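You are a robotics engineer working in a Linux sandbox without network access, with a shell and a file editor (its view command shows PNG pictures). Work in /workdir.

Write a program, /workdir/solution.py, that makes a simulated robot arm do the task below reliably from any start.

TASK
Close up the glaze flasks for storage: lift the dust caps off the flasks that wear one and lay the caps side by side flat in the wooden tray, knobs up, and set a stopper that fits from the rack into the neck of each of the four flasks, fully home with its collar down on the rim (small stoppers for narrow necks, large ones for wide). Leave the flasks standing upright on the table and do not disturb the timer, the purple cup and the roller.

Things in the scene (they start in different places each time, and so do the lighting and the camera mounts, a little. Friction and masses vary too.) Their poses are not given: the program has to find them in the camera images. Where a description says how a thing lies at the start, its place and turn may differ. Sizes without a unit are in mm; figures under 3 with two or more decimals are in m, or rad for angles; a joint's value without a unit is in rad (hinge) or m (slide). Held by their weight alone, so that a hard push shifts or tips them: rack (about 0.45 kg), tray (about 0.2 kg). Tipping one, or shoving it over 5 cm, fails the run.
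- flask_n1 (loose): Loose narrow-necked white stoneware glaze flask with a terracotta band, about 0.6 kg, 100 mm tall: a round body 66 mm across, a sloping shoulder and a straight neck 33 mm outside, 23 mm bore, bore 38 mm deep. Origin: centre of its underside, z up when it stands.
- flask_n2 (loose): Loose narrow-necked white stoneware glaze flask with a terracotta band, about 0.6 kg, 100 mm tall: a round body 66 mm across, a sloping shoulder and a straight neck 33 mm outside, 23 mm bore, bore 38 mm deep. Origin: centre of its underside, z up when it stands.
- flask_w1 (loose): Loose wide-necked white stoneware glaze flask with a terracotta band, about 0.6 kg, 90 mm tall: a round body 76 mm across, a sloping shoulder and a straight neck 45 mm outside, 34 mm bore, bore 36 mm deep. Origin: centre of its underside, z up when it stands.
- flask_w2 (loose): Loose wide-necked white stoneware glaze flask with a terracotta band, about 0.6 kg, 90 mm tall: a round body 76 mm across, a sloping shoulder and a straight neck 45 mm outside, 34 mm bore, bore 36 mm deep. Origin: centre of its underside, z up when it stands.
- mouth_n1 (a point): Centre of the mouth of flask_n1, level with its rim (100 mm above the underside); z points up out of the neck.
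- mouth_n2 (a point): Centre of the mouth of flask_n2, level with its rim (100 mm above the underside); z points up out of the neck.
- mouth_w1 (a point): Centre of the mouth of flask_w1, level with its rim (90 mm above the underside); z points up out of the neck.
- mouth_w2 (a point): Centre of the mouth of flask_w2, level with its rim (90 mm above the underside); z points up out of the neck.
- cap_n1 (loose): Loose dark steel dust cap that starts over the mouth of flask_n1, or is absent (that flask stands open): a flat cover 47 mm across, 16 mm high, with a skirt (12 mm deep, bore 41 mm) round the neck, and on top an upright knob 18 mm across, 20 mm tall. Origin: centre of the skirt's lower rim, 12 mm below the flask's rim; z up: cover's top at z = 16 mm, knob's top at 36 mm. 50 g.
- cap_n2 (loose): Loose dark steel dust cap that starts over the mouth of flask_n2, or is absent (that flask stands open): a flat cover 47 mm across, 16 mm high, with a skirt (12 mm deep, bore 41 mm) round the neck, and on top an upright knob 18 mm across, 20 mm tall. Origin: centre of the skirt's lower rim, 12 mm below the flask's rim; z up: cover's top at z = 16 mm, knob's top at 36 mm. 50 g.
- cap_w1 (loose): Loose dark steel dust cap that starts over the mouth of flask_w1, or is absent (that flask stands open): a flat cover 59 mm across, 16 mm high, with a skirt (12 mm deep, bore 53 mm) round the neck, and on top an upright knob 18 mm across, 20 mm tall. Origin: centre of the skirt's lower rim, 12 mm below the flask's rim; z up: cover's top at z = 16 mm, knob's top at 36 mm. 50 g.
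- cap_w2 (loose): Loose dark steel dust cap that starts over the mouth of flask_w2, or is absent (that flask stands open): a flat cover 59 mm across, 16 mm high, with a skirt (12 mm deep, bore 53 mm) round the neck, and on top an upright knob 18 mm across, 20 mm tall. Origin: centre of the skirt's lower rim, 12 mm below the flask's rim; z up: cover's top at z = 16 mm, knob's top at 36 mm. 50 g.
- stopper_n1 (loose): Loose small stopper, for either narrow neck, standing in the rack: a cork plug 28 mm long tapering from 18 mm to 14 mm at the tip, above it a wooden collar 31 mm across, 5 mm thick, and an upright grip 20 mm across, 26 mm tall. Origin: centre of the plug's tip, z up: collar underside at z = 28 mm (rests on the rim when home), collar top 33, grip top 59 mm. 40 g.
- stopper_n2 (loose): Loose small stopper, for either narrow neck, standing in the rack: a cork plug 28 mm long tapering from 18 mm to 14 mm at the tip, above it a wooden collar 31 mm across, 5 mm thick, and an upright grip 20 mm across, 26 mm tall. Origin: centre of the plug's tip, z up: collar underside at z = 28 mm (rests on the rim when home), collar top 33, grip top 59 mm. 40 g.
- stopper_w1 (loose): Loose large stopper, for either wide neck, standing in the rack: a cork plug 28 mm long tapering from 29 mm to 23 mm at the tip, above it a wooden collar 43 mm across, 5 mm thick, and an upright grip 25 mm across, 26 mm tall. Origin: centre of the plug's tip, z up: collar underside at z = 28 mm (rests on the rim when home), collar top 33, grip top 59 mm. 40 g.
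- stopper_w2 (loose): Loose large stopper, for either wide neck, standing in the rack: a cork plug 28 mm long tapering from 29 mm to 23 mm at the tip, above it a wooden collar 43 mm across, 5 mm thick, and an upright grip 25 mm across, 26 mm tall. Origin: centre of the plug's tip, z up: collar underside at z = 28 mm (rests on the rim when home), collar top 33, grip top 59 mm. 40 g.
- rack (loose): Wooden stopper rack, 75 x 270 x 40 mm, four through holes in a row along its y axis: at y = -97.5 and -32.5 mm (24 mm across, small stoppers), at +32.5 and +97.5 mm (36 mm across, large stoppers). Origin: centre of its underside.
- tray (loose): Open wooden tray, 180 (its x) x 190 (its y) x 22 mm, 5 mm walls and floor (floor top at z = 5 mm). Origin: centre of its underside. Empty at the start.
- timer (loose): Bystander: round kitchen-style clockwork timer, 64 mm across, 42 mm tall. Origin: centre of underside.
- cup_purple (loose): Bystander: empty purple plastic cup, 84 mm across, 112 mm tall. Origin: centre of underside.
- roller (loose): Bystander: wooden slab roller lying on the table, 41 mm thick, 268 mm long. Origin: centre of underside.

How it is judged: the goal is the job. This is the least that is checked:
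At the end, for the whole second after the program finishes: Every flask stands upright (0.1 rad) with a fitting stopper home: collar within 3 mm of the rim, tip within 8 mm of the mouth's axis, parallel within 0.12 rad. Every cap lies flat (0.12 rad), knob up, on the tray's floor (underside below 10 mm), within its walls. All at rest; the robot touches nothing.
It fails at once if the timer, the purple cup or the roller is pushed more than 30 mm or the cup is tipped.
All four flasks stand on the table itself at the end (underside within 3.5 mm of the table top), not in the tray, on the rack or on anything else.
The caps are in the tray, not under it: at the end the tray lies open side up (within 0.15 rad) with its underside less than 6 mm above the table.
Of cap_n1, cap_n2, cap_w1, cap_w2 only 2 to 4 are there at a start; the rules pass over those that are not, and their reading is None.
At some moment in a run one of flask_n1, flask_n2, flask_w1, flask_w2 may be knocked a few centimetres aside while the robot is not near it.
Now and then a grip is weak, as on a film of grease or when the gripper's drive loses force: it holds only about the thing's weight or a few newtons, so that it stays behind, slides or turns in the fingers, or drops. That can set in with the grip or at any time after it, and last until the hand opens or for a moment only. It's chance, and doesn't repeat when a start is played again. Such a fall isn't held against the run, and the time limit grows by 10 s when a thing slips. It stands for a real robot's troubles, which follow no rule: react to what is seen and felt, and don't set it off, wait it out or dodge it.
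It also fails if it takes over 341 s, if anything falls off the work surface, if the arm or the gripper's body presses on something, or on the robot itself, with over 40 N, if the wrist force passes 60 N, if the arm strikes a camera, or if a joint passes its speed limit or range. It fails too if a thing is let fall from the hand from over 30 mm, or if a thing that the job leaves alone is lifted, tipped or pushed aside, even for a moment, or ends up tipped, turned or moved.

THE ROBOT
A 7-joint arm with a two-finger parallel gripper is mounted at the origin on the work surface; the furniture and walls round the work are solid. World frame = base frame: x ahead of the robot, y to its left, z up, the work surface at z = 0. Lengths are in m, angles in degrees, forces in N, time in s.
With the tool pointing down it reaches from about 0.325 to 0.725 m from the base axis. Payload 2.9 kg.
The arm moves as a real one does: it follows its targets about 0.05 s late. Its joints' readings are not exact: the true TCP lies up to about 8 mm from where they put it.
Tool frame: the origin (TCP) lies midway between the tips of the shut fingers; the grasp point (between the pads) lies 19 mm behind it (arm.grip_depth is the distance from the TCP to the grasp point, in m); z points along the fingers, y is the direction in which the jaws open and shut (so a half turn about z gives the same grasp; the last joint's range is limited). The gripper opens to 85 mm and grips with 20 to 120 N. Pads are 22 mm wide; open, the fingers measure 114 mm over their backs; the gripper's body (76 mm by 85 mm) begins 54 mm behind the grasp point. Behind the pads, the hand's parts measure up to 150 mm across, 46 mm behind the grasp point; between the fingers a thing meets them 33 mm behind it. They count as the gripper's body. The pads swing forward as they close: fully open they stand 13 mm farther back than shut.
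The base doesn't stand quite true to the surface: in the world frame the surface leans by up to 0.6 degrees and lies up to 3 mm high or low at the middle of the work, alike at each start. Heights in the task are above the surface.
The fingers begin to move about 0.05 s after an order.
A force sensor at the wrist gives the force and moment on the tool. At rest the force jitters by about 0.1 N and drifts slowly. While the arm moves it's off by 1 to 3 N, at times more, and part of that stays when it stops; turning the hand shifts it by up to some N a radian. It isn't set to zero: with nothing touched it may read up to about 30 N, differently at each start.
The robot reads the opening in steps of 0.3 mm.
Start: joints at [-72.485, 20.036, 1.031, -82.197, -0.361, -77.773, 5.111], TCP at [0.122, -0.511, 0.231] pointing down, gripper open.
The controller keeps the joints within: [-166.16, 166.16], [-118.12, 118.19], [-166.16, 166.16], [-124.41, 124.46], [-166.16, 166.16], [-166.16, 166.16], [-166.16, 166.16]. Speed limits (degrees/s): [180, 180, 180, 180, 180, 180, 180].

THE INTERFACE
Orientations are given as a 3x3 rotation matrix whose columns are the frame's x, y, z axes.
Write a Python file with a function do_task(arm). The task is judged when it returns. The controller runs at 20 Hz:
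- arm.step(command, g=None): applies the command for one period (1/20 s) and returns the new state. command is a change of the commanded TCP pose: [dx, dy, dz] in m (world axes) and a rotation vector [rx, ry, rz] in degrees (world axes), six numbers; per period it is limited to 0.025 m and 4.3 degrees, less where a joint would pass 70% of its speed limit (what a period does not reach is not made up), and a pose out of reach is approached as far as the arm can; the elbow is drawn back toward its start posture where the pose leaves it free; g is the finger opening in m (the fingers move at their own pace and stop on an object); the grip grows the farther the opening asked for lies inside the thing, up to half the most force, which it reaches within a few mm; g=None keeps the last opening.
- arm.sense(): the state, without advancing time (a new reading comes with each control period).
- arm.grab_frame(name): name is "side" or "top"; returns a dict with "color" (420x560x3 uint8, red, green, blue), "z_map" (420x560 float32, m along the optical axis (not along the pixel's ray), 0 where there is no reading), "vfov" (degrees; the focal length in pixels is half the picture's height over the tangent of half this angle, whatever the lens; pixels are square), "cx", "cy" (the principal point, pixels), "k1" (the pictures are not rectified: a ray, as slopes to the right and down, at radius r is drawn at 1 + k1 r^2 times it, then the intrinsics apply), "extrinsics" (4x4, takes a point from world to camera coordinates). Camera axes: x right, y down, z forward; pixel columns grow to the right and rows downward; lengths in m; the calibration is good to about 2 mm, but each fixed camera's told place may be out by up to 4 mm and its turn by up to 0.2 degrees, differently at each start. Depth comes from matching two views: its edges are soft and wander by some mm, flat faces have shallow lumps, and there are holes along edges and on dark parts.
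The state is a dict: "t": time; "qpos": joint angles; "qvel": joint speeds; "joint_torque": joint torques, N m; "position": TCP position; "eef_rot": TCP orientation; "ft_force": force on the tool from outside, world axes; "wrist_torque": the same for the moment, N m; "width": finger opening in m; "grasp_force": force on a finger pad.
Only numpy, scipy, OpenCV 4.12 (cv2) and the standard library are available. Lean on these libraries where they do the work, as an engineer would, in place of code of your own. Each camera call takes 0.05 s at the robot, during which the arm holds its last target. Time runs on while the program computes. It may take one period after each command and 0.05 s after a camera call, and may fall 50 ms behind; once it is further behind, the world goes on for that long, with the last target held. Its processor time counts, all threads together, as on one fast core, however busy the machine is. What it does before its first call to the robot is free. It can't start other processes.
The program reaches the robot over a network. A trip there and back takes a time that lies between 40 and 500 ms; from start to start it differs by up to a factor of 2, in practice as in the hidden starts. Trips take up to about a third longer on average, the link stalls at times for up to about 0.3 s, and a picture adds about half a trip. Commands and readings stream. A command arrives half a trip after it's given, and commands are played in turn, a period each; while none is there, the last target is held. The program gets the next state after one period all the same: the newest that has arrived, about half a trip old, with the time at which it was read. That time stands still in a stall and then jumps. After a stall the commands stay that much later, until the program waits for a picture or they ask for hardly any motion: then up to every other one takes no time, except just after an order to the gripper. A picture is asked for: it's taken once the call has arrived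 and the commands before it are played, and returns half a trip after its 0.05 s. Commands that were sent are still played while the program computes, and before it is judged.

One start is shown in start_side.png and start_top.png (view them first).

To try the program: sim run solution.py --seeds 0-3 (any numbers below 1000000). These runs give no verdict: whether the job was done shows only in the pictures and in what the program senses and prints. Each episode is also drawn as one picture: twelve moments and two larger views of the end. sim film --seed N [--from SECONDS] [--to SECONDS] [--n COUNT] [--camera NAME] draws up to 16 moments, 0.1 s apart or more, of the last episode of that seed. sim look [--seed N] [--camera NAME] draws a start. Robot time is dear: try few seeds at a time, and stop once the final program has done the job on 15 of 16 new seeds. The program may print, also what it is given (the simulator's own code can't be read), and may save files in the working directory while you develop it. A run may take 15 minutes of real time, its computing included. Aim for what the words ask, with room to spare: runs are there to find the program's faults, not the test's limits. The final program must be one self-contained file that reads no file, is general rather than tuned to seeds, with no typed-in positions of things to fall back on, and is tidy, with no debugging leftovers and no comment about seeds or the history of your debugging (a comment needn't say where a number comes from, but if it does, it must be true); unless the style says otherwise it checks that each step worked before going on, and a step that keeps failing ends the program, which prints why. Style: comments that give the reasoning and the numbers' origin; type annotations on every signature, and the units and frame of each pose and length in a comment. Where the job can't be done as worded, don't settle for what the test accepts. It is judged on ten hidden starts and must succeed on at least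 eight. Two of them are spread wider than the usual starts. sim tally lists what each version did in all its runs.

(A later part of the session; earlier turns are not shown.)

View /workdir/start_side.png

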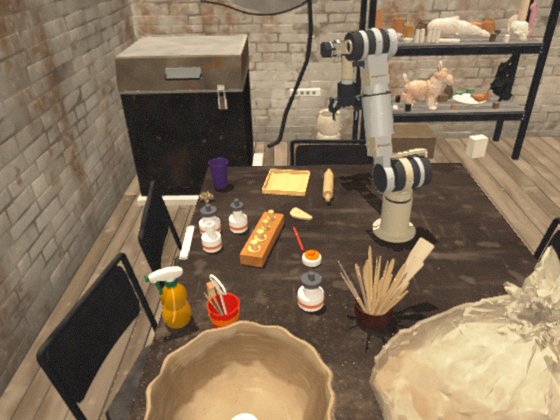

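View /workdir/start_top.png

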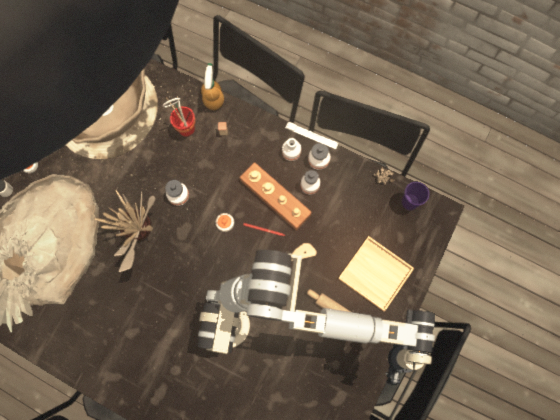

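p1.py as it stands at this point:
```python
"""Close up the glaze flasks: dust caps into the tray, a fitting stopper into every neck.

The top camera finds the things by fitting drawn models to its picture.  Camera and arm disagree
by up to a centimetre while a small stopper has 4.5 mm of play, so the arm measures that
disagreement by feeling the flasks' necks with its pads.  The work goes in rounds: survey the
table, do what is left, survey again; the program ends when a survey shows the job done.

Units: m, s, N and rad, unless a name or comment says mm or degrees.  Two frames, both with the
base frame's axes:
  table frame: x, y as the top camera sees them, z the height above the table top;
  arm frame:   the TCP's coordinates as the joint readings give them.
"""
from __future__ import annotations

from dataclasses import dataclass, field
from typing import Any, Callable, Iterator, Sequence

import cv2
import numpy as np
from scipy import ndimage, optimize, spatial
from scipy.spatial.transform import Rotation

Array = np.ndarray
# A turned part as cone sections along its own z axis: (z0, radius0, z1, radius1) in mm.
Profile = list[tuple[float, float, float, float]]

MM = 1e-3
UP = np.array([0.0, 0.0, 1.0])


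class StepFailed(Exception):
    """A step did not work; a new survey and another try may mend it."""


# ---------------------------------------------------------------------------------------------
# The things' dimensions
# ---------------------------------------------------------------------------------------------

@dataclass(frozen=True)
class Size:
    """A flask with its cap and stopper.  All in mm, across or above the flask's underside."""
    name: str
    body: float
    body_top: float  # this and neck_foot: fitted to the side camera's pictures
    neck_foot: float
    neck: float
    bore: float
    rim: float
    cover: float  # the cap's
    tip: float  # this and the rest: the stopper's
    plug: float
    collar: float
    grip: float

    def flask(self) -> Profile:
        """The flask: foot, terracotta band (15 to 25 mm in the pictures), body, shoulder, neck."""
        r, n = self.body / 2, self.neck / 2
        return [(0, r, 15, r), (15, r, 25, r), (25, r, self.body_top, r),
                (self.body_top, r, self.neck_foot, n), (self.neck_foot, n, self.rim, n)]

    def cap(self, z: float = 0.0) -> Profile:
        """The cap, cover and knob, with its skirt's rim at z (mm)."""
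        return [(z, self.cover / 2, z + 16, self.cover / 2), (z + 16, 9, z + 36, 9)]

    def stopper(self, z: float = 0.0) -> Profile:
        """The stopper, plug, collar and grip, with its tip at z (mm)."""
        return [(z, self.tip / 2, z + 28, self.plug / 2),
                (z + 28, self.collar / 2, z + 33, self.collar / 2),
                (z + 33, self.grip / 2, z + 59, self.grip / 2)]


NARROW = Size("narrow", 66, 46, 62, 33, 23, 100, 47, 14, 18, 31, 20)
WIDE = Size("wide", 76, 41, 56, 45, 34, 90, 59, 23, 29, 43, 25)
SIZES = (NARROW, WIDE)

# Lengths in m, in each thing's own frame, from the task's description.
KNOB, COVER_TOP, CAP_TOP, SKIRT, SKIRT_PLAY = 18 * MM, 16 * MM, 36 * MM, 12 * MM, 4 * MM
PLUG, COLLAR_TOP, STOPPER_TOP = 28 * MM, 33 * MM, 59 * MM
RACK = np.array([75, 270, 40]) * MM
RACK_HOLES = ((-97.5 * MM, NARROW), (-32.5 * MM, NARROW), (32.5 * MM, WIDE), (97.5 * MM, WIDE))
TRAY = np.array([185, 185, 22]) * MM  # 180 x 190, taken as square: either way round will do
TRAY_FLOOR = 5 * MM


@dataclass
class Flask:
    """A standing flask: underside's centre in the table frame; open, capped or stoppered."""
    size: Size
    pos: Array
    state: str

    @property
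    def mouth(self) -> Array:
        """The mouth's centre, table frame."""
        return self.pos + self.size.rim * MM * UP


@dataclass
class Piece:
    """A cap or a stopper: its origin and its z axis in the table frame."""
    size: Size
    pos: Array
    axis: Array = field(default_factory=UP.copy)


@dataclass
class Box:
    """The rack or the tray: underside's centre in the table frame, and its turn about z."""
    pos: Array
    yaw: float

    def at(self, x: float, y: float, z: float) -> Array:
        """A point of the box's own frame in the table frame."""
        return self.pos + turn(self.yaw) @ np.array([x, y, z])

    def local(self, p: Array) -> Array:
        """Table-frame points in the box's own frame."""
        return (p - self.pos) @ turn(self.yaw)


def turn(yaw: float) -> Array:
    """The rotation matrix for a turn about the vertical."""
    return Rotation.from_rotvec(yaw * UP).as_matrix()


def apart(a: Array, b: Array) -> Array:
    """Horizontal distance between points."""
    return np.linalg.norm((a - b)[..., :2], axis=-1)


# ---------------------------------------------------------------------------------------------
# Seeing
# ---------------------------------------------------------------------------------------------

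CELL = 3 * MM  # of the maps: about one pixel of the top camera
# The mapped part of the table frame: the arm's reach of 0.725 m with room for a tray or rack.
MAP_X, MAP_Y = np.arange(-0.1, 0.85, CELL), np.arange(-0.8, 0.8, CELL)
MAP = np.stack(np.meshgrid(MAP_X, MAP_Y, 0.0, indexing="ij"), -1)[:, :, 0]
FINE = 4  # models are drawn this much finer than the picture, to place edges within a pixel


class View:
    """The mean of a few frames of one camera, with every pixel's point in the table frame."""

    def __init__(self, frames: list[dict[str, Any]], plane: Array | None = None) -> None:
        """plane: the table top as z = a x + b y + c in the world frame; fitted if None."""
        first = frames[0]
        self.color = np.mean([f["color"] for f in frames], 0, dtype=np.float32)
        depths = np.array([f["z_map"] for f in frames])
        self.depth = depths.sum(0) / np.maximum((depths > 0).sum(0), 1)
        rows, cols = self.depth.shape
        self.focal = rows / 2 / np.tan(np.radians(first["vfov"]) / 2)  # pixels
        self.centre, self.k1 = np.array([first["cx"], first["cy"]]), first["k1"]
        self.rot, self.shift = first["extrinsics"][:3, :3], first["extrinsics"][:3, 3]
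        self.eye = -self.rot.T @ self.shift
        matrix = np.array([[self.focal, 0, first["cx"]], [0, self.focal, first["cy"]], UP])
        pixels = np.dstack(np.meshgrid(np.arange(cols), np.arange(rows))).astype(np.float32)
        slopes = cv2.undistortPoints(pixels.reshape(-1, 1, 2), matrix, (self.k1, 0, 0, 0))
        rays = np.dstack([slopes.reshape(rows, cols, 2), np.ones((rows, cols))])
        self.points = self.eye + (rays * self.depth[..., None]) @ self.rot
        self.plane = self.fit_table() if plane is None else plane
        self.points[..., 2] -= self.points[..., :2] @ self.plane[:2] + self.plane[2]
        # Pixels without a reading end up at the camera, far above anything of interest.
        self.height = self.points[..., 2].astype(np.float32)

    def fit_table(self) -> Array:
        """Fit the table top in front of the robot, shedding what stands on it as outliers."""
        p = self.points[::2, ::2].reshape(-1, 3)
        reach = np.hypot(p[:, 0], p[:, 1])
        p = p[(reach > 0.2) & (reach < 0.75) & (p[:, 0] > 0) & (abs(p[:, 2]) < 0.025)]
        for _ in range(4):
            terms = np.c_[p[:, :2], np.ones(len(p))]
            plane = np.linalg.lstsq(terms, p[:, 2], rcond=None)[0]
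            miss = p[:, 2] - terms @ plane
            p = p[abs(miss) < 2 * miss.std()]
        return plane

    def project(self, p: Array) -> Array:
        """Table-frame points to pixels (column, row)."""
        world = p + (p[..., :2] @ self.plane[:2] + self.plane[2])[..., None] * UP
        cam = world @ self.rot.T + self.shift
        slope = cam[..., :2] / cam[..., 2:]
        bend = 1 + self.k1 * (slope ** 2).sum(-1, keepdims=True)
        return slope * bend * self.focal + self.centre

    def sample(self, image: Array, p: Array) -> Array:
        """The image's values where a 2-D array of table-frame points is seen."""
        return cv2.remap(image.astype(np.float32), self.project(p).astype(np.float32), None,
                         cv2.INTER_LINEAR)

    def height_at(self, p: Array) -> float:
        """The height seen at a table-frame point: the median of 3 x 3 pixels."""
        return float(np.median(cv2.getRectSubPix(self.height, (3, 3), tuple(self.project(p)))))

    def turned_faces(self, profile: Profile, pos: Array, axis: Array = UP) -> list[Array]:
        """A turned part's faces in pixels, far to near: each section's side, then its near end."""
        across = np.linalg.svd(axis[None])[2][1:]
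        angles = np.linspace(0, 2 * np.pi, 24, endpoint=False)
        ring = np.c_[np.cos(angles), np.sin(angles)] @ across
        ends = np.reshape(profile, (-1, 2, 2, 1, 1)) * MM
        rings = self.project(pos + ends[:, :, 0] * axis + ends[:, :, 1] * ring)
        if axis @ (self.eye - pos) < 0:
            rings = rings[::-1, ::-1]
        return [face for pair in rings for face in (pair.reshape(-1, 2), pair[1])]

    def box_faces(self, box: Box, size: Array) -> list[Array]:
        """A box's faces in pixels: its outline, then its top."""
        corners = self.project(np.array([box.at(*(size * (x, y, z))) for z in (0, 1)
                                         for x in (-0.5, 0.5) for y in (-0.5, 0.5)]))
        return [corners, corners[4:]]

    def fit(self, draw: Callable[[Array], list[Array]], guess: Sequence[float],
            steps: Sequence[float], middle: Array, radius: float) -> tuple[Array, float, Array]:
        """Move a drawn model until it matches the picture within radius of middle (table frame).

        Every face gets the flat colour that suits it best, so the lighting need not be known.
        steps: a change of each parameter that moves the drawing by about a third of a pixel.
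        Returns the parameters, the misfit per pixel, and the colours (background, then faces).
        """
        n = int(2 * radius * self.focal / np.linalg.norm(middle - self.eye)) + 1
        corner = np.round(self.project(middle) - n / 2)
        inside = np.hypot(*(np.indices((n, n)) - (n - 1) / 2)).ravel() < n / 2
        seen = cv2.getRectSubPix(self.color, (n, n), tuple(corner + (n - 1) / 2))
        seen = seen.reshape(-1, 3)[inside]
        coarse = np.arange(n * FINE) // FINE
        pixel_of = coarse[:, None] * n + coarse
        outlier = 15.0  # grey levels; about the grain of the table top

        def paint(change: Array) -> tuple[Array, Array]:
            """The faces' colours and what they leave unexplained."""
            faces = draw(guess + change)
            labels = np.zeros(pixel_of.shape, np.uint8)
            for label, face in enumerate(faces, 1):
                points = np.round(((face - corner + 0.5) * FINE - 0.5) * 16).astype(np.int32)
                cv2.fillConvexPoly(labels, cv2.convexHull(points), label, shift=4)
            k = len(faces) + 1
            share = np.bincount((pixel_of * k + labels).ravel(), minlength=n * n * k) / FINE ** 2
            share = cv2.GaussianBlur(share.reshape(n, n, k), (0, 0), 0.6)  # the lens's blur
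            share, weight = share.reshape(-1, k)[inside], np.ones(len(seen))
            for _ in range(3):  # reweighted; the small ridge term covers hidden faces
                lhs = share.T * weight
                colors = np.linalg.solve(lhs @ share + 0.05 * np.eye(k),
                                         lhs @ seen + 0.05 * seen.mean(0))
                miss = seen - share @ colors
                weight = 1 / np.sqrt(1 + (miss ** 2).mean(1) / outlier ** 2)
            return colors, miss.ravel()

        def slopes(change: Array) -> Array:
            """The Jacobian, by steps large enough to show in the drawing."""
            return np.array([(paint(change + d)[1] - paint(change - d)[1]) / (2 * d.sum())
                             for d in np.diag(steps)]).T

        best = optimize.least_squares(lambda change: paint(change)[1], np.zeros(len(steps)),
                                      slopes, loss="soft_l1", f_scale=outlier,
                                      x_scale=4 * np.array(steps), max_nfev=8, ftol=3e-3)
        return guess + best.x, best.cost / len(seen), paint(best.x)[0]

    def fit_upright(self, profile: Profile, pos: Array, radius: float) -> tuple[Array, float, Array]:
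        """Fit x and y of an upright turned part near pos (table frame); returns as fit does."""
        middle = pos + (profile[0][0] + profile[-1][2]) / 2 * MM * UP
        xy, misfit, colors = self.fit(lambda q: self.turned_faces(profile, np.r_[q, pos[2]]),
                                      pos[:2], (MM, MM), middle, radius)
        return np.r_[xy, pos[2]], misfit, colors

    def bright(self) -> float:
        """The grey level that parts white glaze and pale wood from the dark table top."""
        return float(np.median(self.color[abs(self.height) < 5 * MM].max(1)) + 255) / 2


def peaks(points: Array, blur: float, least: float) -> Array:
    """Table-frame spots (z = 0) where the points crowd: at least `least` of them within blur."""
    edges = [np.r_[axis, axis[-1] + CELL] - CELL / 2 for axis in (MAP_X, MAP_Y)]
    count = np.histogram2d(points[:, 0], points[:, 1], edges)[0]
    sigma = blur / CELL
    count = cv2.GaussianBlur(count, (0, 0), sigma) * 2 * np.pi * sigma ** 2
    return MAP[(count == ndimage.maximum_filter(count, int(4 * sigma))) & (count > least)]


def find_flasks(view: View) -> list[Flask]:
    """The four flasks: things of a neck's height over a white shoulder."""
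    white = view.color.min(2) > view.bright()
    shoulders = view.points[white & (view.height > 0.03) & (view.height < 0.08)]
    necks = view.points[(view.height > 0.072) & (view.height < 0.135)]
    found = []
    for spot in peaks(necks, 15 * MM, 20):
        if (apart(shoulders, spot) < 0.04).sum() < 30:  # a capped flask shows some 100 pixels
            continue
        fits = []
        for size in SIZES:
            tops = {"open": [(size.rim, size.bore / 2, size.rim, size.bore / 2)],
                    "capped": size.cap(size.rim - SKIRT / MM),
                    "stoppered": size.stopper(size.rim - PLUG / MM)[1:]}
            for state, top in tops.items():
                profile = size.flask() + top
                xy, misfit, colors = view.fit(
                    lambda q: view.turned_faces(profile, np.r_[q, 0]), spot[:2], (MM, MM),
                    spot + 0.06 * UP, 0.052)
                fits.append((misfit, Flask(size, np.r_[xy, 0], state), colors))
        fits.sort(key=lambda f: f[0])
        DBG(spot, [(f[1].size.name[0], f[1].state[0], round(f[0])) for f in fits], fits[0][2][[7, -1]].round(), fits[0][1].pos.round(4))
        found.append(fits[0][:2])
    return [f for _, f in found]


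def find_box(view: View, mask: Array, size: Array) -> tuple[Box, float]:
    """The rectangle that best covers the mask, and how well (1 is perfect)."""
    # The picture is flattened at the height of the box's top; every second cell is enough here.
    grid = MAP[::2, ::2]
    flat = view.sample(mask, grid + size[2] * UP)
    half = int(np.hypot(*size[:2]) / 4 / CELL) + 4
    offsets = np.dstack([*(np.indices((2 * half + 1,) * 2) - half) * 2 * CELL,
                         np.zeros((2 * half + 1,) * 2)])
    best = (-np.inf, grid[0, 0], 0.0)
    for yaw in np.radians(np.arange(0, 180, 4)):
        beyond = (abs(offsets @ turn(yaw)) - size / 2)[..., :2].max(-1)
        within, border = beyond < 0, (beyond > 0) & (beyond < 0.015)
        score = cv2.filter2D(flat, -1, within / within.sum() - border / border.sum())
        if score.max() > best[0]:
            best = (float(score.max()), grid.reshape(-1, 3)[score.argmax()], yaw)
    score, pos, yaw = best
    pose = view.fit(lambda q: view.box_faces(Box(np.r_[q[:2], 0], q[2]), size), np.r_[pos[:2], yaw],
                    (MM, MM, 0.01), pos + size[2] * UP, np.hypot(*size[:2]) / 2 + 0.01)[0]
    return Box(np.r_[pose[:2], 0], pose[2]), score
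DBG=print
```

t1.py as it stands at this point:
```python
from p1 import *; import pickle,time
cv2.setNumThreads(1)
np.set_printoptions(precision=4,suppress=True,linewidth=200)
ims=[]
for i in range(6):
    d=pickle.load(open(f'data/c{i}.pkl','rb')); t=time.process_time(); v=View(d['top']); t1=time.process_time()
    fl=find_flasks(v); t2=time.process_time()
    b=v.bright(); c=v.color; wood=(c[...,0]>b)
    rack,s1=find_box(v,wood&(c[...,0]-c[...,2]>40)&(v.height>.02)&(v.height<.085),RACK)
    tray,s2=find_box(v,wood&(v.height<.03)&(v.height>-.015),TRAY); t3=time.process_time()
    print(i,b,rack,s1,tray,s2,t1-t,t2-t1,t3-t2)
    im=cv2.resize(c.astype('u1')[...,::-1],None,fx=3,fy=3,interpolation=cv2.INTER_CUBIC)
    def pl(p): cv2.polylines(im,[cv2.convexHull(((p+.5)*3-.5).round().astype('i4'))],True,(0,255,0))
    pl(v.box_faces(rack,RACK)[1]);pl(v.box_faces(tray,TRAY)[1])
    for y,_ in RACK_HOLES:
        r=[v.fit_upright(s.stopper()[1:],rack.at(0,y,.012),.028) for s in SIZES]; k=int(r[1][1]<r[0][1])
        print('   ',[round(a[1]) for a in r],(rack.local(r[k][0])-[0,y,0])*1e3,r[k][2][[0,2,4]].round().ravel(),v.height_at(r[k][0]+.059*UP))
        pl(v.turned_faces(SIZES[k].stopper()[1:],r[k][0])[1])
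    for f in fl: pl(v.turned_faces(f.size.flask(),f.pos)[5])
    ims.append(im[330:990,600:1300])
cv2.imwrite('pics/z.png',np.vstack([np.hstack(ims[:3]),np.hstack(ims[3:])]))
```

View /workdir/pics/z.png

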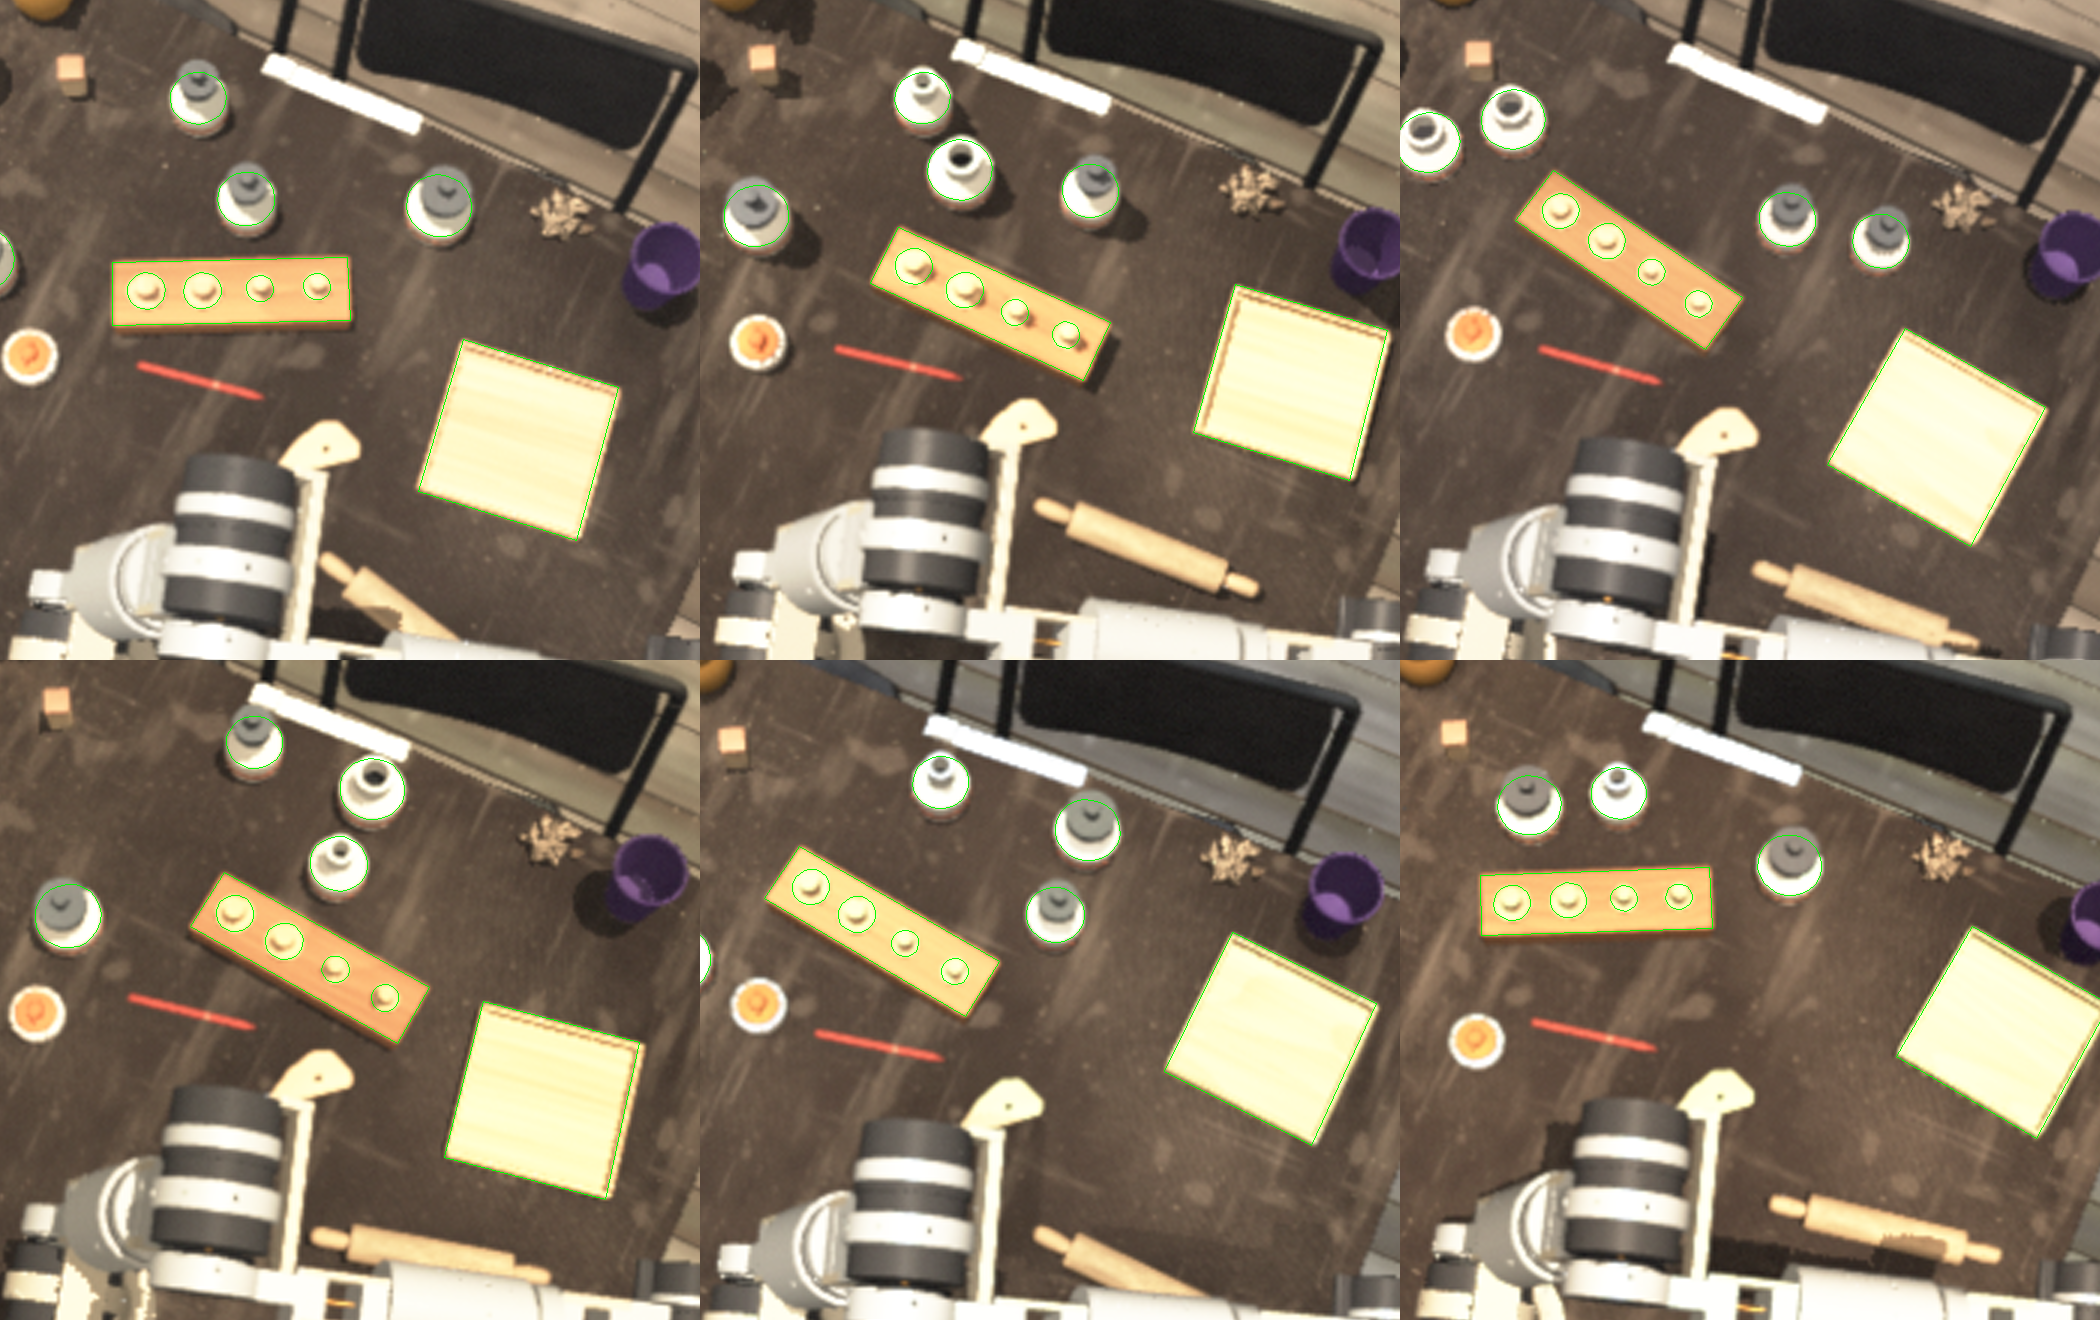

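```bash
cd /workdir; python3 - <<'E'
s=open('p1.py').read()
s=s[:s.index('def find_flasks')]+'@@FLASKS@@'+s[s.index('def find_box'):].replace('DBG=print\n','')
s=s.replace('''        best = optimize.least_squares(lambda change: paint(change)[1], np.zeros(len(steps)),
                                      slopes, loss="soft_l1", f_scale=outlier,
                                      x_scale=4 * np.array(steps), max_nfev=8, ftol=3e-3)
        return guess + best.x, best.cost / len(seen), paint(best.x)[0]
''','''        # The first loss pulls the model in from afar; the second ignores bright neighbours.
        change = np.zeros(len(steps))
        for loss, rounds in (("soft_l1", 7), ("cauchy", 4)):
            best = optimize.least_squares(lambda c: paint(c)[1], change, slopes, loss=loss,
                                          f_scale=outlier, x_scale=4 * np.array(steps),
                                          max_nfev=rounds, ftol=3e-3)
            change = best.x
        return guess + change, best.cost / len(seen), paint(change)[0]
''')
s=s.replace('@@FLASKS@@','''def find_flasks(view: View) -> list[Flask]:
    """The four flasks: things of a neck's height over a white shoulder."""
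    bright = view.bright()
    white = view.color.min(2) > bright
    shoulders = view.points[white & (view.height > 0.03) & (view.height < 0.08)]
    necks = view.points[(view.height > 0.072) & (view.height < 0.135)]
    found = []
    for spot in peaks(necks, 15 * MM, 20):
        if (apart(shoulders, spot) < 0.04).sum() < 30:
            continue
        fits = []
        for size in SIZES:
            tops = {"open": [(size.rim, size.bore / 2, size.rim, size.bore / 2)],
                    "capped": size.cap(size.rim - SKIRT / MM),
                    "stoppered": size.stopper(size.rim - PLUG / MM)[1:]}
            for state, top in tops.items():
                profile = size.flask() + top
                xy, misfit, colors = view.fit(
                    lambda q: view.turned_faces(profile, np.r_[q, 0]), spot[:2], (MM, MM),
                    spot + 0.06 * UP, 0.052)
                flask = Flask(size, np.r_[xy, 0], state)
                shoulder, topmost = colors[7], colors[-1]
                # A stopper's top is pale, and stands above the rim; a bore or a cap is grey.
                pale = topmost[0] > bright and view.height_at(
                    flask.mouth + (STOPPER_TOP - PLUG) * UP) > flask.mouth[2]
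                if shoulder.min() > bright * 0.9 and pale == (state == "stoppered"):
                    fits.append((misfit, flask))
        if fits:
            found.append(min(fits, key=lambda fit: fit[0]))
    flasks = [flask for _, flask in sorted(found, key=lambda fit: fit[0])[:4]]
    if [sum(f.size is size for f in flasks) for size in SIZES] != [2, 2]:
        raise StepFailed("two narrow and two wide flasks are not to be seen standing")
    return flasks


''')
s+='''

def find_rack_and_tray(view: View) -> tuple[Box, Box]:
    """Both are bright wood; the rack is the orange, higher one."""
    wood = view.color[..., 0] > view.bright()
    orange = view.color[..., 0] - view.color[..., 2] > 40
    rack, rack_score = find_box(view, wood & orange & (abs(view.height - 0.05) < 0.03), RACK)
    tray, tray_score = find_box(view, wood & (abs(view.height - 0.008) < 0.022), TRAY)
    if min(rack_score, tray_score) < 0.45:  # both score over 0.8 when in full view
        raise StepFailed("the rack or the tray is not to be seen")
    return rack, tray


def find_racked(view: View, rack: Box) -> tuple[list[Piece], float]:
    """The stoppers that stand in the rack, and their misfit if the rack is this way round."""
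    stoppers, total = [], 0.0
    for y, size in RACK_HOLES:
        seat = rack.at(0, y, RACK[2] - PLUG)
        pos, misfit, colors = view.fit_upright(size.stopper()[1:], seat, 0.028)
        total += misfit
        raised = view.height_at(pos + STOPPER_TOP * UP) > RACK[2] + 6 * MM
        if raised and colors[-1, 2] > colors[0, 2] + 25 and apart(pos, seat) < 7 * MM:
            # Shadows shift the fit about as far as a stopper may stand off its hole's centre.
            stoppers.append(Piece(size, (pos + seat) / 2))
    return stoppers, total


@dataclass
class Scene:
    """What a survey saw; the steps keep it up to date until the next one."""
    top: View
    side: View
    flasks: list[Flask]
    rack: Box
    tray: Box
    racked: list[Piece]
    obstacles: Array  # points, table frame


def read_scene(top: View, side: View, before: Scene | None) -> Scene:
    """Find everything in one pair of views."""
    flasks = find_flasks(top)
    rack, tray = find_rack_and_tray(top)
    ways = (rack, Box(rack.pos, rack.yaw + np.pi))
    if before is None:  # the collars' sizes tell the rack's ends apart
        rack = min(ways, key=lambda way: find_racked(top, way)[1])
    else:
        rack = max(ways, key=lambda way: np.cos(way.yaw - before.rack.yaw))
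    return Scene(top, side, flasks, rack, tray, find_racked(top, rack)[0], find_obstacles(top, flasks))


def find_obstacles(view: View, flasks: list[Flask]) -> Array:
    """Points (table frame) on whatever stands on the table."""
    # Depth is smeared round the robot's outline, so those pixels are left out with the robot.
    robot = ndimage.binary_dilation((view.height > 0.3) & (view.depth > 0), iterations=4)
    points = [view.points[~robot & (view.height > 0.015) & (view.height < 0.3)]]
    # Depth also rounds off small tops: add each flask's cap and stopper, whichever it has.
    angles = np.linspace(0, 2 * np.pi, 16, endpoint=False)
    ring = np.c_[np.cos(angles), np.sin(angles), 0 * angles]
    for f in flasks:
        points.append(f.mouth + (COVER_TOP - SKIRT) * UP + f.size.cover / 2 * MM * ring)
        points.append(f.mouth + (STOPPER_TOP - PLUG) * UP + f.size.grip / 2 * MM * ring)
    return np.vstack(points)


# ---------------------------------------------------------------------------------------------
# Moving and feeling
# ---------------------------------------------------------------------------------------------

PERIOD = 0.05
DOWN = np.diag([1.0, -1.0, -1.0])  # the tool pointing down, its x along the base's x
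TRAVEL_Z = 0.2  # a held stopper's tip (39 mm below the TCP) clears a stoppered flask (131 mm)
TURN_SPEED = np.radians(78)  # rad/s; a step allows 86 degrees/s
# The arm gives about 3 N/mm and runs on for some 0.3 s after a touch, so this speed makes about
# 15 N.  TOUCH lies above the force sensor's error in motion (1 to 3 N).
FEEL_SPEED, TOUCH = 0.013, 4.0


@dataclass(frozen=True)
class Pose:
    """A TCP pose: position, yaw of the tool's x about the vertical, tilt about the jaws' axis."""
    pos: Array
    yaw: float
    tilt: float = 0.0

    @property
    def rot(self) -> Array:
        """The tool's axes as columns."""
        return Rotation.from_euler("ZY", [self.yaw, self.tilt]).as_matrix() @ DOWN

    def at(self, pos: Array) -> Pose:
        """The same orientation at another position."""
        return Pose(pos, self.yaw, self.tilt)


def bearing(p: Array) -> float:
    """The direction of a point from the base's axis."""
    return float(np.arctan2(p[1], p[0]))


class Hand:
    """The arm's motions and senses.  All poses are in the arm frame."""

    def __init__(self, arm: Any) -> None:
        self.arm = arm
        self.state = arm.sense()
        # Commands are changes of the target, so the target is tracked here.
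        self.rot = self.state["eef_rot"]
        self.pose = Pose(self.state["position"], bearing(self.rot[:, 0]))
        self.start = self.pose

    def step(self, pose: Pose | None = None, opening: float | None = None) -> dict[str, Any]:
        """Command a pose (None: hold) for one period; returns the newest state."""
        change = np.zeros(6)
        if pose is not None:
            twist = Rotation.from_matrix(pose.rot @ self.rot.T).as_rotvec(degrees=True)
            change = np.r_[pose.pos - self.pose.pos, twist]
            self.pose, self.rot = pose, pose.rot
        self.state = self.arm.step(change, opening)
        return self.state

    def hold(self, seconds: float) -> list[dict[str, Any]]:
        """Stand still for a time on the robot's clock, which outlasts a stall of the link."""
        until, states = self.state["t"] + seconds - PERIOD / 2, []
        while self.state["t"] < until:
            states.append(self.step())
        return states

    def move(self, goal: Pose, speed: float = 0.3, opening: float | None = None) -> None:
        """Move smoothly, at a peak speed in m/s, in polar coordinates to stay clear of the base."""
        ends = np.array([[np.hypot(*p.pos[:2]), bearing(p.pos), p.pos[2], p.yaw, p.tilt]
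                         for p in (self.pose, goal)])
        gap = ends[1] - ends[0]
        length = np.linalg.norm(gap[:3] * (1, ends[:, 0].max(), 1))
        # The cubic ease peaks at 1.5 times its mean speed and accelerates by 6 length / time^2,
        # held here to 1 m/s^2.
        seconds = max(1.5 * length / speed, 1.5 * np.hypot(*gap[3:]) / TURN_SPEED,
                      np.sqrt(6 * length))
        for u in np.linspace(0, 1, int(seconds / PERIOD) + 2)[1:]:
            r, angle, z, yaw, tilt = ends[0] + gap * u * u * (3 - 2 * u)
            self.step(Pose(np.array([r * np.cos(angle), r * np.sin(angle), z]), yaw, tilt), opening)

    def rise(self, z: float = TRAVEL_Z, speed: float = 0.2) -> None:
        """Go straight up to z."""
        if self.pose.pos[2] < z:
            self.move(self.pose.at(np.r_[self.pose.pos[:2], z]), speed)

    def travel(self, goal: Pose, opening: float | None = None) -> None:
        """Go up, and across to above the goal."""
        self.rise()
        self.move(goal.at(np.r_[goal.pos[:2], TRAVEL_Z]), 0.36, opening)

    def rest(self) -> None:
        """Wait until the arm has stopped: it creeps for up to a second after a move."""
        self.hold(0.15)
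        for _ in range(10):
            before = self.state["position"]
            self.hold(0.2)
            if np.linalg.norm(self.state["position"] - before) < 0.25 * MM:
                break

    def settle(self) -> None:
        """Bring the arm to rest on its target, making up for motion the controller dropped."""
        goal = self.pose
        for _ in range(4):
            self.rest()
            twist = Rotation.from_matrix(goal.rot @ self.state["eef_rot"].T).magnitude()
            if np.linalg.norm(goal.pos - self.state["position"]) < 0.7 * MM and twist < 0.005:
                return
            self.pose, self.rot = goal.at(self.state["position"]), self.state["eef_rot"]
            self.move(goal, 0.1)
        if np.linalg.norm(goal.pos - self.state["position"]) > 0.01:
            raise StepFailed("the arm does not reach its target")

    def lower(self, z: float, speed: float = FEEL_SPEED) -> float | None:
        """Go straight down to z unless something is touched; returns the TCP's z at the touch."""
        zero = np.mean([s["ft_force"][2] for s in self.hold(0.1)])
        waits = 0
        while waits < 6:  # the readings lag, so a touch may be told after the last command
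            # Never lead the readings by more than 0.35 s of travel: that waits out a stall.
            next_z = max(z, self.pose.pos[2] - speed * PERIOD,
                         min(self.pose.pos[2], self.state["position"][2] - 0.35 * speed - MM))
            waits += next_z == z or (next_z == self.pose.pos[2] and self.state["qvel"] is None)
            state = self.step(self.pose.at(np.r_[self.pose.pos[:2], next_z]))
            if state["ft_force"][2] - zero > TOUCH:
                # The controller presses ever harder while its target lies beyond the contact.
                touched = float(state["position"][2])
                self.step(self.pose.at(np.r_[self.pose.pos[:2], touched + MM]))
                self.hold(0.25)
                return touched
        return None

    def set_fingers(self, opening: float) -> None:
        """Order an opening and wait until the fingers have stopped."""
        self.step(opening=opening)
        self.hold(0.35)
        for _ in range(12):
            before = self.state["width"]
            self.hold(0.1)
            if abs(self.state["width"] - before) < 0.5 * MM:
                break

    def grip(self, across: float) -> None:
        """Grip a thing of a known width; the force is full a few mm inside it."""
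        self.set_fingers(across - 7 * MM)
        self.check_grip(across)

    def holds(self, across: float) -> bool:
        """Whether a thing of this width is between the pads."""
        return abs(self.state["width"] - across) < 3.5 * MM

    def check_grip(self, across: float) -> None:
        """Fail unless a thing of this width is between the pads."""
        if not self.holds(across):
            raise StepFailed(f"the fingers stand at {self.state['width'] / MM:.0f} mm, "
                             f"not at the {across / MM:.0f} mm of the thing to be held")

    def feel(self, across: float, opening: float) -> float:
        """Close slowly round a standing cylinder until a pad meets it, then open again.

        Returns its centre's distance from the TCP along the tool's y.  A flask tips at 2 N, so
        the arm stands still, when the force sensor is good to 0.1 N, and only the fingers move.
        """
        jaws = self.pose.rot[:, 1]
        zero = np.mean([s["ft_force"] @ jaws for s in self.hold(0.25)])
        order = opening
        while self.state["grasp_force"] < 0.4:
            if order < across - 4 * MM:
                raise StepFailed("the fingers find no flask")
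            order = max(order - 0.4 * MM, min(order, self.state["width"] - 2.5 * MM))
            self.step(opening=order)
        width = self.state["width"]
        pushes = [self.state["ft_force"] @ jaws]
        pushes += [self.step(opening=opening)["ft_force"] @ jaws for _ in range(3)]
        self.hold(0.3)
        return float(np.sign(np.mean(pushes) - zero) * max(width - across, 0) / 2)


def clearance(obstacles: Array, pose: Pose, opening: float) -> float:
    """The gap between the hand at a pose and the nearest obstacle, both in one frame."""
    local = (obstacles[apart(obstacles, pose.pos) < 0.3] - pose.pos) @ pose.rot
    x, y, behind = abs(local[:, 0]), abs(local[:, 1]), -local[:, 2]
    # Blocks that reach back from a distance behind the TCP, with their half widths in x and y:
    # fingertips, finger links, knuckles, body (from the task's figures) and the wrist (a guess).
    blocks = ((0, 0.011, opening / 2 + 0.015), (0.03, 0.02, opening / 2 + 0.028),
              (0.052, 0.02, 0.075), (0.073, 0.038, 0.043), (0.17, 0.07, 0.07))
    return min(np.max([start - behind, x - half_x, y - half_y], 0).min(initial=1.0)
               for start, half_x, half_y in blocks)


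class Alignment:
    """What to add to a table-frame point to get the arm frame, as learnt by touch.

    The horizontal part is a Gaussian process: a shift of the whole picture (camera, 6 mm), a
    part that changes over the arm's reach (joint readings, 3 mm), and each measurement's error.
    """

    def __init__(self) -> None:
        self.plane: Array | None = None  # the table top in the arm frame: z = a x + b y + c
        self.spots = np.zeros((0, 2))
        self.shifts = np.zeros((0, 2))
        self.errors = np.zeros(0)

    def add(self, seen: Array, felt: Array, error: float) -> None:
        """Record that a thing seen at a table-frame point was felt at an arm-frame point."""
        self.spots = np.vstack([self.spots, seen[:2]])
        self.shifts = np.vstack([self.shifts, (felt - seen)[:2]])
        self.errors = np.r_[self.errors, error]

    def predict(self, p: Array) -> tuple[Array, float]:
        """The horizontal shift at a table-frame point, and its standard deviation."""
        spots = np.vstack([p[:2], self.spots])
        gaps = spatial.distance.cdist(spots, spots)
        cov = (6 * MM) ** 2 + (3 * MM) ** 2 * np.exp(-(gaps / 0.4) ** 2 / 2)
        weights = np.linalg.solve(cov[1:, 1:] + np.diag(self.errors ** 2), cov[0, 1:])
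        return weights @ self.shifts, float(np.sqrt(cov[0, 0] - weights @ cov[0, 1:]))

    def to_arm(self, pose: Pose) -> Pose:
        """A table-frame pose in the arm frame."""
        p = pose.pos
        return pose.at(p + np.r_[self.predict(p)[0], self.plane @ (p[0], p[1], 1)])


# ---------------------------------------------------------------------------------------------
# The job
# ---------------------------------------------------------------------------------------------

TIP_GAP = 5 * MM  # fingertips stay this far above a cover or collar: the heights are good to 3 mm
JAW_ROOM = 26 * MM  # the fingers pass a knob or grip opened this much wider than it
ROOMY = 0.02  # more clearance than this is no reason to turn the hand further
SLOT = 0.04  # caps go this far off the tray's centre lines: wide ones 21 mm apart, 15 from a wall


class Job:
    """The steps of the task."""

    def __init__(self, arm: Any) -> None:
        self.arm, self.hand, self.align = arm, Hand(arm), Alignment()
        self.scene: Scene | None = None
        self.felt: list[Array] = []
        self.tray_caps: list[Array] = []

    def survey(self) -> None:
        """Look at the table with the arm out of the way, where it started."""
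        if apart(self.hand.pose.pos, self.hand.start.pos) > 0.01:
            self.hand.travel(self.hand.start)
        top = View([self.arm.grab_frame("top") for _ in range(3)],
                   self.scene and self.scene.top.plane)
        side = View([self.arm.grab_frame("side")], self.scene and self.scene.side.plane)
        self.scene = read_scene(top, side, self.scene)
        self.hand.step()

    def check_flasks(self) -> None:
        """Fail if a flask has left its place.  The side camera can tell under the raised hand."""
        depth, side = self.arm.grab_frame("side")["z_map"], self.scene.side
        low = (side.height > 0.01) & (side.height < 0.06) & (depth > 0)
        for flask in self.scene.flasks:
            body = apart(side.points[low], flask.pos) < flask.size.body / 2 * MM + 8 * MM
            farther = (depth - side.depth)[low][body]
            farther = farther[farther > -0.05]  # what is much nearer only hides the flask
            # The depth's noise is about 6 mm from frame to frame.
            DBG("chk", len(farther), np.mean(abs(farther) > 0.014).round(2))
            if len(farther) > 30 and np.mean(abs(farther) > 0.014) > 0.25:
                raise StepFailed("a flask has moved")

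    def best_yaw(self, pos: Array, opening: float, own: float, sweep: float = 0.0) -> tuple[Pose, float]:
        """The upright pose at pos (table frame) with the most room, and that room.

        own: the radius round pos of the thing being handled, which is no obstacle.
        sweep: the hand will turn on by this much, either way; the pose's yaw is the sweep's middle.
        """
        points = self.scene.obstacles
        gaps = apart(points, pos)
        points = points[(gaps > own) & (gaps < 0.16)]
        wrist = self.hand.pose.yaw - bearing(self.hand.pose.pos)
        options = []
        for angle in np.radians(np.arange(-90, 91, 15)):  # the jaws are alike after half a turn
            room = min(clearance(points, Pose(pos, bearing(pos) + angle + part), opening)
                       for part in np.unique(np.linspace(-sweep / 2, sweep / 2, 5)))
            options.append((min(room, ROOMY) - 0.002 * abs(angle - wrist), angle, room))
        _, angle, room = max(options)
        return Pose(pos, bearing(pos) + angle), room

    def hover(self, goal: Pose, height: float, opening: float | None = None) -> None:
        """Come to rest at a height above an arm-frame pose, provided no flask has moved."""
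        self.hand.travel(goal, opening)
        self.check_flasks()
        self.hand.move(goal.at(goal.pos + height * UP), 0.2)
        self.hand.settle()

    def feel_height(self) -> None:
        """Learn the table's height in the arm frame by touching the tray's floor."""
        self.align.plane = self.scene.top.plane.copy()
        floor = self.scene.tray.at(0, 0, TRAY_FLOOR)
        goal = self.align.to_arm(self.best_yaw(floor, 0.0, 0.0)[0])
        self.hover(goal, 0.022, 0.0)  # arm and camera may each be out by 8 mm
        touched = self.hand.lower(goal.pos[2] - 0.022)
        if touched is None:
            self.align.plane = None
            raise StepFailed("the fingers do not find the tray's floor")
        DBG("dz", touched - goal.pos[2])
        self.align.plane[2] += touched - goal.pos[2]

    def feel_flask(self, flask: Flask) -> None:
        """Measure where a flask stands in the arm frame, from two directions at right angles."""
        capped = flask.state == "capped"
        across = (flask.size.cover if capped else flask.size.neck) * MM
        doubt = self.align.predict(flask.pos)[1]
        opening = min(across + 2 * min(6 * MM + 2 * doubt, 0.018), 0.085)
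        # The pads stand back by up to 13 mm when open; they are to reach some 12 mm below the rim.
        depth = 0.014 + 0.013 * (opening / 0.085) ** 2 * 0.6
        middle, room = self.best_yaw(flask.mouth - depth * UP, opening,
                                     flask.size.body / 2 * MM + 5 * MM, np.pi / 2)
        if room < 0:
            return
        now = self.hand.pose.yaw - bearing(self.hand.pose.pos) + bearing(flask.pos)
        yaws = sorted(middle.yaw + np.array([-1, 1]) * np.pi / 4, key=lambda y: abs(y - now))
        goal = self.align.to_arm(Pose(middle.pos, yaws[0]))
        self.hover(goal, depth + 0.012, opening)
        if self.hand.lower(goal.pos[2], 0.025) is not None:
            raise StepFailed("a finger landed on a flask")
        centre = goal.pos
        for yaw in yaws:
            self.hand.move(Pose(centre, yaw), 0.05)
            self.hand.rest()
            off = self.hand.feel(across, opening)
            if capped and abs(off) > 0.5 * MM:  # the cap slid until its skirt met the neck
                off += np.sign(off) * SKIRT_PLAY
            jaws = self.hand.pose.rot[:, 1]
            centre = centre + jaws * ((self.hand.state["position"] - centre) @ jaws + off)
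            DBG("feel", off * 1e3)
        DBG("felt", flask, "pred", self.align.predict(flask.pos), "meas", (centre - flask.pos)[:2], room)
        self.align.add(flask.pos, centre, 3 * MM if capped else 0.7 * MM)

    def pick(self, pos: Array, across: float, length: float, own: float) -> Pose:
        """Take an upright knob or grip whose foot is at pos (table frame), and lift it clear."""
        opening = across + JAW_ROOM
        pose, room = self.best_yaw(pos + TIP_GAP * UP, opening, own)
        goal = self.align.to_arm(pose)
        self.hover(goal, length + 2 * MM, opening)
        touched = self.hand.lower(goal.pos[2], 0.025)
        if touched is not None and touched > goal.pos[2] + 5 * MM:
            raise StepFailed("a finger landed on the thing to be taken")
        self.hand.grip(across)
        DBG("gripped", room, touched, self.hand.state["width"], self.hand.state["grasp_force"])
        self.hand.rise(goal.pos[2] + 0.035, 0.08)
        self.hand.rise()
        self.hand.check_grip(across)
        return goal

    def let_go(self, across: float) -> None:
        """Open the fingers and draw them clear."""
        self.hand.set_fingers(across + 0.018)
        self.hand.rise()

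    def free_slot(self) -> Array:
        """The place on the tray's floor (table frame) for the next cap."""
        slots = [self.scene.tray.at(x, y, TRAY_FLOOR) for x in (-SLOT, SLOT) for y in (-SLOT, SLOT)]
        free = [s for s in slots if all(apart(s, c) > 0.062 for c in self.tray_caps)]
        if not free:
            raise StepFailed("the tray has no room for another cap")
        return max(free, key=lambda s: self.best_yaw(s + (COVER_TOP + TIP_GAP) * UP, 0.036, 0.03)[1])

    def uncap(self, flask: Flask) -> None:
        """Take a flask's cap to the tray."""
        slot = self.free_slot()
        self.pick(flask.mouth + (COVER_TOP - SKIRT) * UP, KNOB, CAP_TOP - COVER_TOP, 0.04)
        flask.state = "open"
        goal = self.align.to_arm(self.best_yaw(slot + (COVER_TOP + TIP_GAP) * UP, 0.036, 0.03)[0])
        self.hand.travel(goal)
        self.hand.check_grip(KNOB)
        self.hand.move(goal.at(goal.pos + 0.016 * UP), 0.2)  # it may have slid down in the fingers
        self.hand.rest()
        self.hand.check_grip(KNOB)
        touched = self.hand.lower(goal.pos[2] - 0.012)
        DBG("cap down", touched and touched - goal.pos[2], self.hand.state["width"], self.hand.state["grasp_force"])
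        self.let_go(KNOB)
        self.tray_caps.append(slot)

    def insert(self, size: Size, mouth: Array, own: float) -> bool:
        """Lower the held stopper into a hole (table frame); let go only once its plug is in."""
        across = size.grip * MM
        pose = self.best_yaw(mouth + (COLLAR_TOP - PLUG + TIP_GAP) * UP, across + 0.018, own)[0]
        home = self.align.to_arm(pose)
        self.hover(home, PLUG + 0.016)
        # Where the tip lands on the rim, try round about; first along the pads, as the fingers
        # centre a stopper only between them.
        for x, y in ((0, 0), (1, 0), (-1, 0), (0, 1), (0, -1), (2, 0), (-2, 0)):
            self.hand.check_grip(across)
            aside = turn(home.yaw) @ (x, y, 0) * 4 * MM
            if x or y:
                self.hand.move(home.at(np.r_[(home.pos + aside)[:2], self.hand.pose.pos[2]]), 0.05)
                self.hand.rest()
            touched = self.hand.lower(home.pos[2] - 0.012)
            DBG("insert", x, y, touched and touched - home.pos[2], self.hand.state["width"], self.hand.state["grasp_force"])
            self.hand.check_grip(across)
            if touched is None:
                break
            if touched < home.pos[2] + 0.016:
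                self.let_go(across)
                return True
            self.hand.rise(touched + 6 * MM, 0.05)
        self.hand.rise()
        return False

    def stopper(self, flask: Flask) -> None:
        """Bring a fitting stopper from the rack into a flask's neck."""
        fitting = [s for s in self.scene.racked if s.size is flask.size]
        if not fitting:
            raise StepFailed(f"no stopper for a {flask.size.name} neck is in the rack")
        stopper = min(fitting, key=lambda s: apart(s.pos, flask.pos))
        across = flask.size.grip * MM
        self.pick(stopper.pos + COLLAR_TOP * UP, across, STOPPER_TOP - COLLAR_TOP, 0.03)
        self.scene.racked = [s for s in self.scene.racked if s is not stopper]
        try:
            if not self.insert(flask.size, flask.mouth, 0.04):
                raise StepFailed("a stopper does not go into its neck")
        except StepFailed:
            if self.hand.holds(across):
                self.scene.flasks = []
                self.insert(flask.size, stopper.pos + PLUG * UP, 0.03)
            raise
        flask.state = "stoppered"

    def round(self) -> bool:
        """Survey, then do the next stage of what is left; True if nothing was."""
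        self.survey()
        flasks = sorted(self.scene.flasks, key=lambda f: bearing(f.pos))
        DBG("survey", *flasks, len(self.scene.racked), sep="\\n   ")
        if self.align.plane is None:
            self.feel_height()
        if capped := [f for f in flasks if f.state == "capped"]:
            if not len(self.align.spots):
                self.feel_flask(min(flasks, key=lambda f: (f.state != "open", f.size.cover)))
            for flask in capped:
                self.uncap(flask)
            return False
        if bare := [f for f in flasks if f.state == "open"]:
            for flask in bare:
                if self.align.predict(flask.pos)[1] > 0.75 * MM:
                    self.feel_flask(flask)
            for flask in bare[::-1]:
                self.stopper(flask)
            return False
        return True


def do_task(arm: Any) -> None:
    """Do the job in rounds, and say why if it has to be given up."""
    cv2.setNumThreads(1)
    job, failures = Job(arm), 0
    while failures < 4:
        try:
            if job.round():
                print("Done")
                return
        except StepFailed as failure:
            failures += 1
            DBG(f"Step failed: {failure}")
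            job.hand.rise()
    print("Gave up")


def DBG(*a, **k): print(*a, **k)
'''
s=s.replace(''' or (next_z == self.pose.pos[2] and self.state["qvel"] is None)''','')
open('solution.py','w').write(s)
E
cat > mk.py <<'E'
# builds dev.py: solution.py plus a recorder (and an optional extra patch file)
import sys
s=open('solution.py').read()+'''
import pickle as _pk, os as _os, traceback as _tb
np.set_printoptions(precision=4,suppress=True,linewidth=200)
class _Rec:
    def __init__(s,a): s.a=a; s.L=[]; s.F=[]; s.grip_depth=a.grip_depth; s.t=0
    def sense(s): return s.a.sense()
    def step(s,c,g=None):
        r=s.a.step(c,g); s.L.append((np.array(c),g,r)); s.t=r['t']; return r
    def grab_frame(s,n):
        f=s.a.grab_frame(n); s.F.append((s.t,n,f)); return f
_real=do_task
def DBG(*a,**k): print(f'[{_R.t:.1f}]',*a,**k)
def do_task(arm):
    global _R
    _R=_Rec(arm)
    try: _real(_R)
    except Exception: print(_tb.format_exc())
    i=0
    while True:
        try: f=open(f'/workdir/data/r{i}.pkl','xb'); break
        except FileExistsError: i+=1
    print('log',i); _pk.dump((_R.L,_R.F),f); f.close()
'''
if len(sys.argv)>1: s+=open(sys.argv[1]).read()
open('dev.py','w').write(s)
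E
cat > t1.py <<'E'
from solution import *; import pickle,time
cv2.setNumThreads(1)
np.set_printoptions(precision=1,suppress=True,linewidth=200)
for i in range(6):
    d=pickle.load(open(f'data/c{i}.pkl','rb')); t=time.process_time(); v=View(d['top']); s=View(d['side'])
    sc=read_scene(v,s,None); print(i,time.process_time()-t,len(sc.racked),[x.size.name[0] for x in sc.racked],sc.rack.yaw)
    for f in sc.flasks:
        top=f.size.cap(f.size.rim-12) if f.state=='capped' else [(f.size.rim,f.size.bore/2)*2]
        p,m,_=s.fit_upright(f.size.flask()+top,f.pos,.06); print('  ',f.size.name,f.state,f.pos*1e3,(p-f.pos)*1e3,round(m))
E
OMP_NUM_THREADS=1 python3 t1.py
```

```text
0 2.089420573 4 ['n', 'n', 'w', 'w'] 0.48645455799408216
   wide capped [ 655.6 -117.4    0. ] [-3.6  1.8  0. ] 175
   narrow capped [561.4  85.9   0. ] [-4.1  1.3  0. ] 138
   wide capped [361.3 327.1   0. ] [-5.3  2.4  0. ] 172
   narrow capped [649.3 193.2   0. ] [-3.7  1.6  0. ] 179
1 2.332483016 4 ['n', 'n', 'w', 'w'] -0.0046446123296014635
   narrow capped [627.5 -76.9   0. ] [3.4 3.4 0. ] 158
   narrow open [649.9 151.1   0. ] [3.8 3.5 0. ] 338
   wide capped [435.8 265.    0. ] [2.8 3.8 0. ] 159
   wide open [588.2  72.9   0. ] [4.4 2.3 0. ] 251
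2 2.3770856449999993 4 ['n', 'n', 'w', 'w'] 6.1535415857971625
   narrow capped [595.9 -77.5   0. ] [0. 0. 0.] 235
   narrow capped [ 622.9 -185.5    0. ] [ 0.5 -0.3  0. ] 245
   wide open [558.5 266.9   0. ] [0.6 1.3 0. ] 186
   wide open [486.3 342.4   0. ] [0.7 1.5 0. ] 239
3 2.033822464999999 4 ['n', 'n', 'w', 'w'] 6.199580350649199
   narrow open [569.6 -33.8   0. ] [  1.5 -12.    0. ] 157
   wide capped [381.1 220.    0. ] [ 1.2 -9.2  0. ] 148
   narrow capped [663.3 118.2   0. ] [  1.1 -11.2   0. ] 481
   wide open [671.5 -30.3   0. ] [  2.5 -11.2   0. ] 302
4 2.15966186 4 ['n', 'n', 'w', 'w'] 6.139509852860433
   wide capped [668.9 -83.2   0. ] [ 8. -3.  0.] 158
   narrow capped [556.6 -87.9   0. ] [ 8.3 -4.2  0. ] 154
   wide open [340.2 289.4   0. ] [ 4.9 -4.6  0. ] 217
   narrow open [655.1  96.8   0. ] [ 7.2 -4.4  0. ] 191
5 2.1673914939999985 4 ['n', 'n', 'w', 'w'] 0.45364286268142384
   wide capped [624.  -88.6   0. ] [1.1 1.1 0. ] 138
   narrow open [418.8 380.3   0. ] [-0.6 -2.   0. ] 170
   wide capped [567.4 224.7   0. ] [ 0.2 -0.9  0. ] 356
   narrow open [622.6 132.7   0. ] [ 0.2 -0.5  0. ] 219
```

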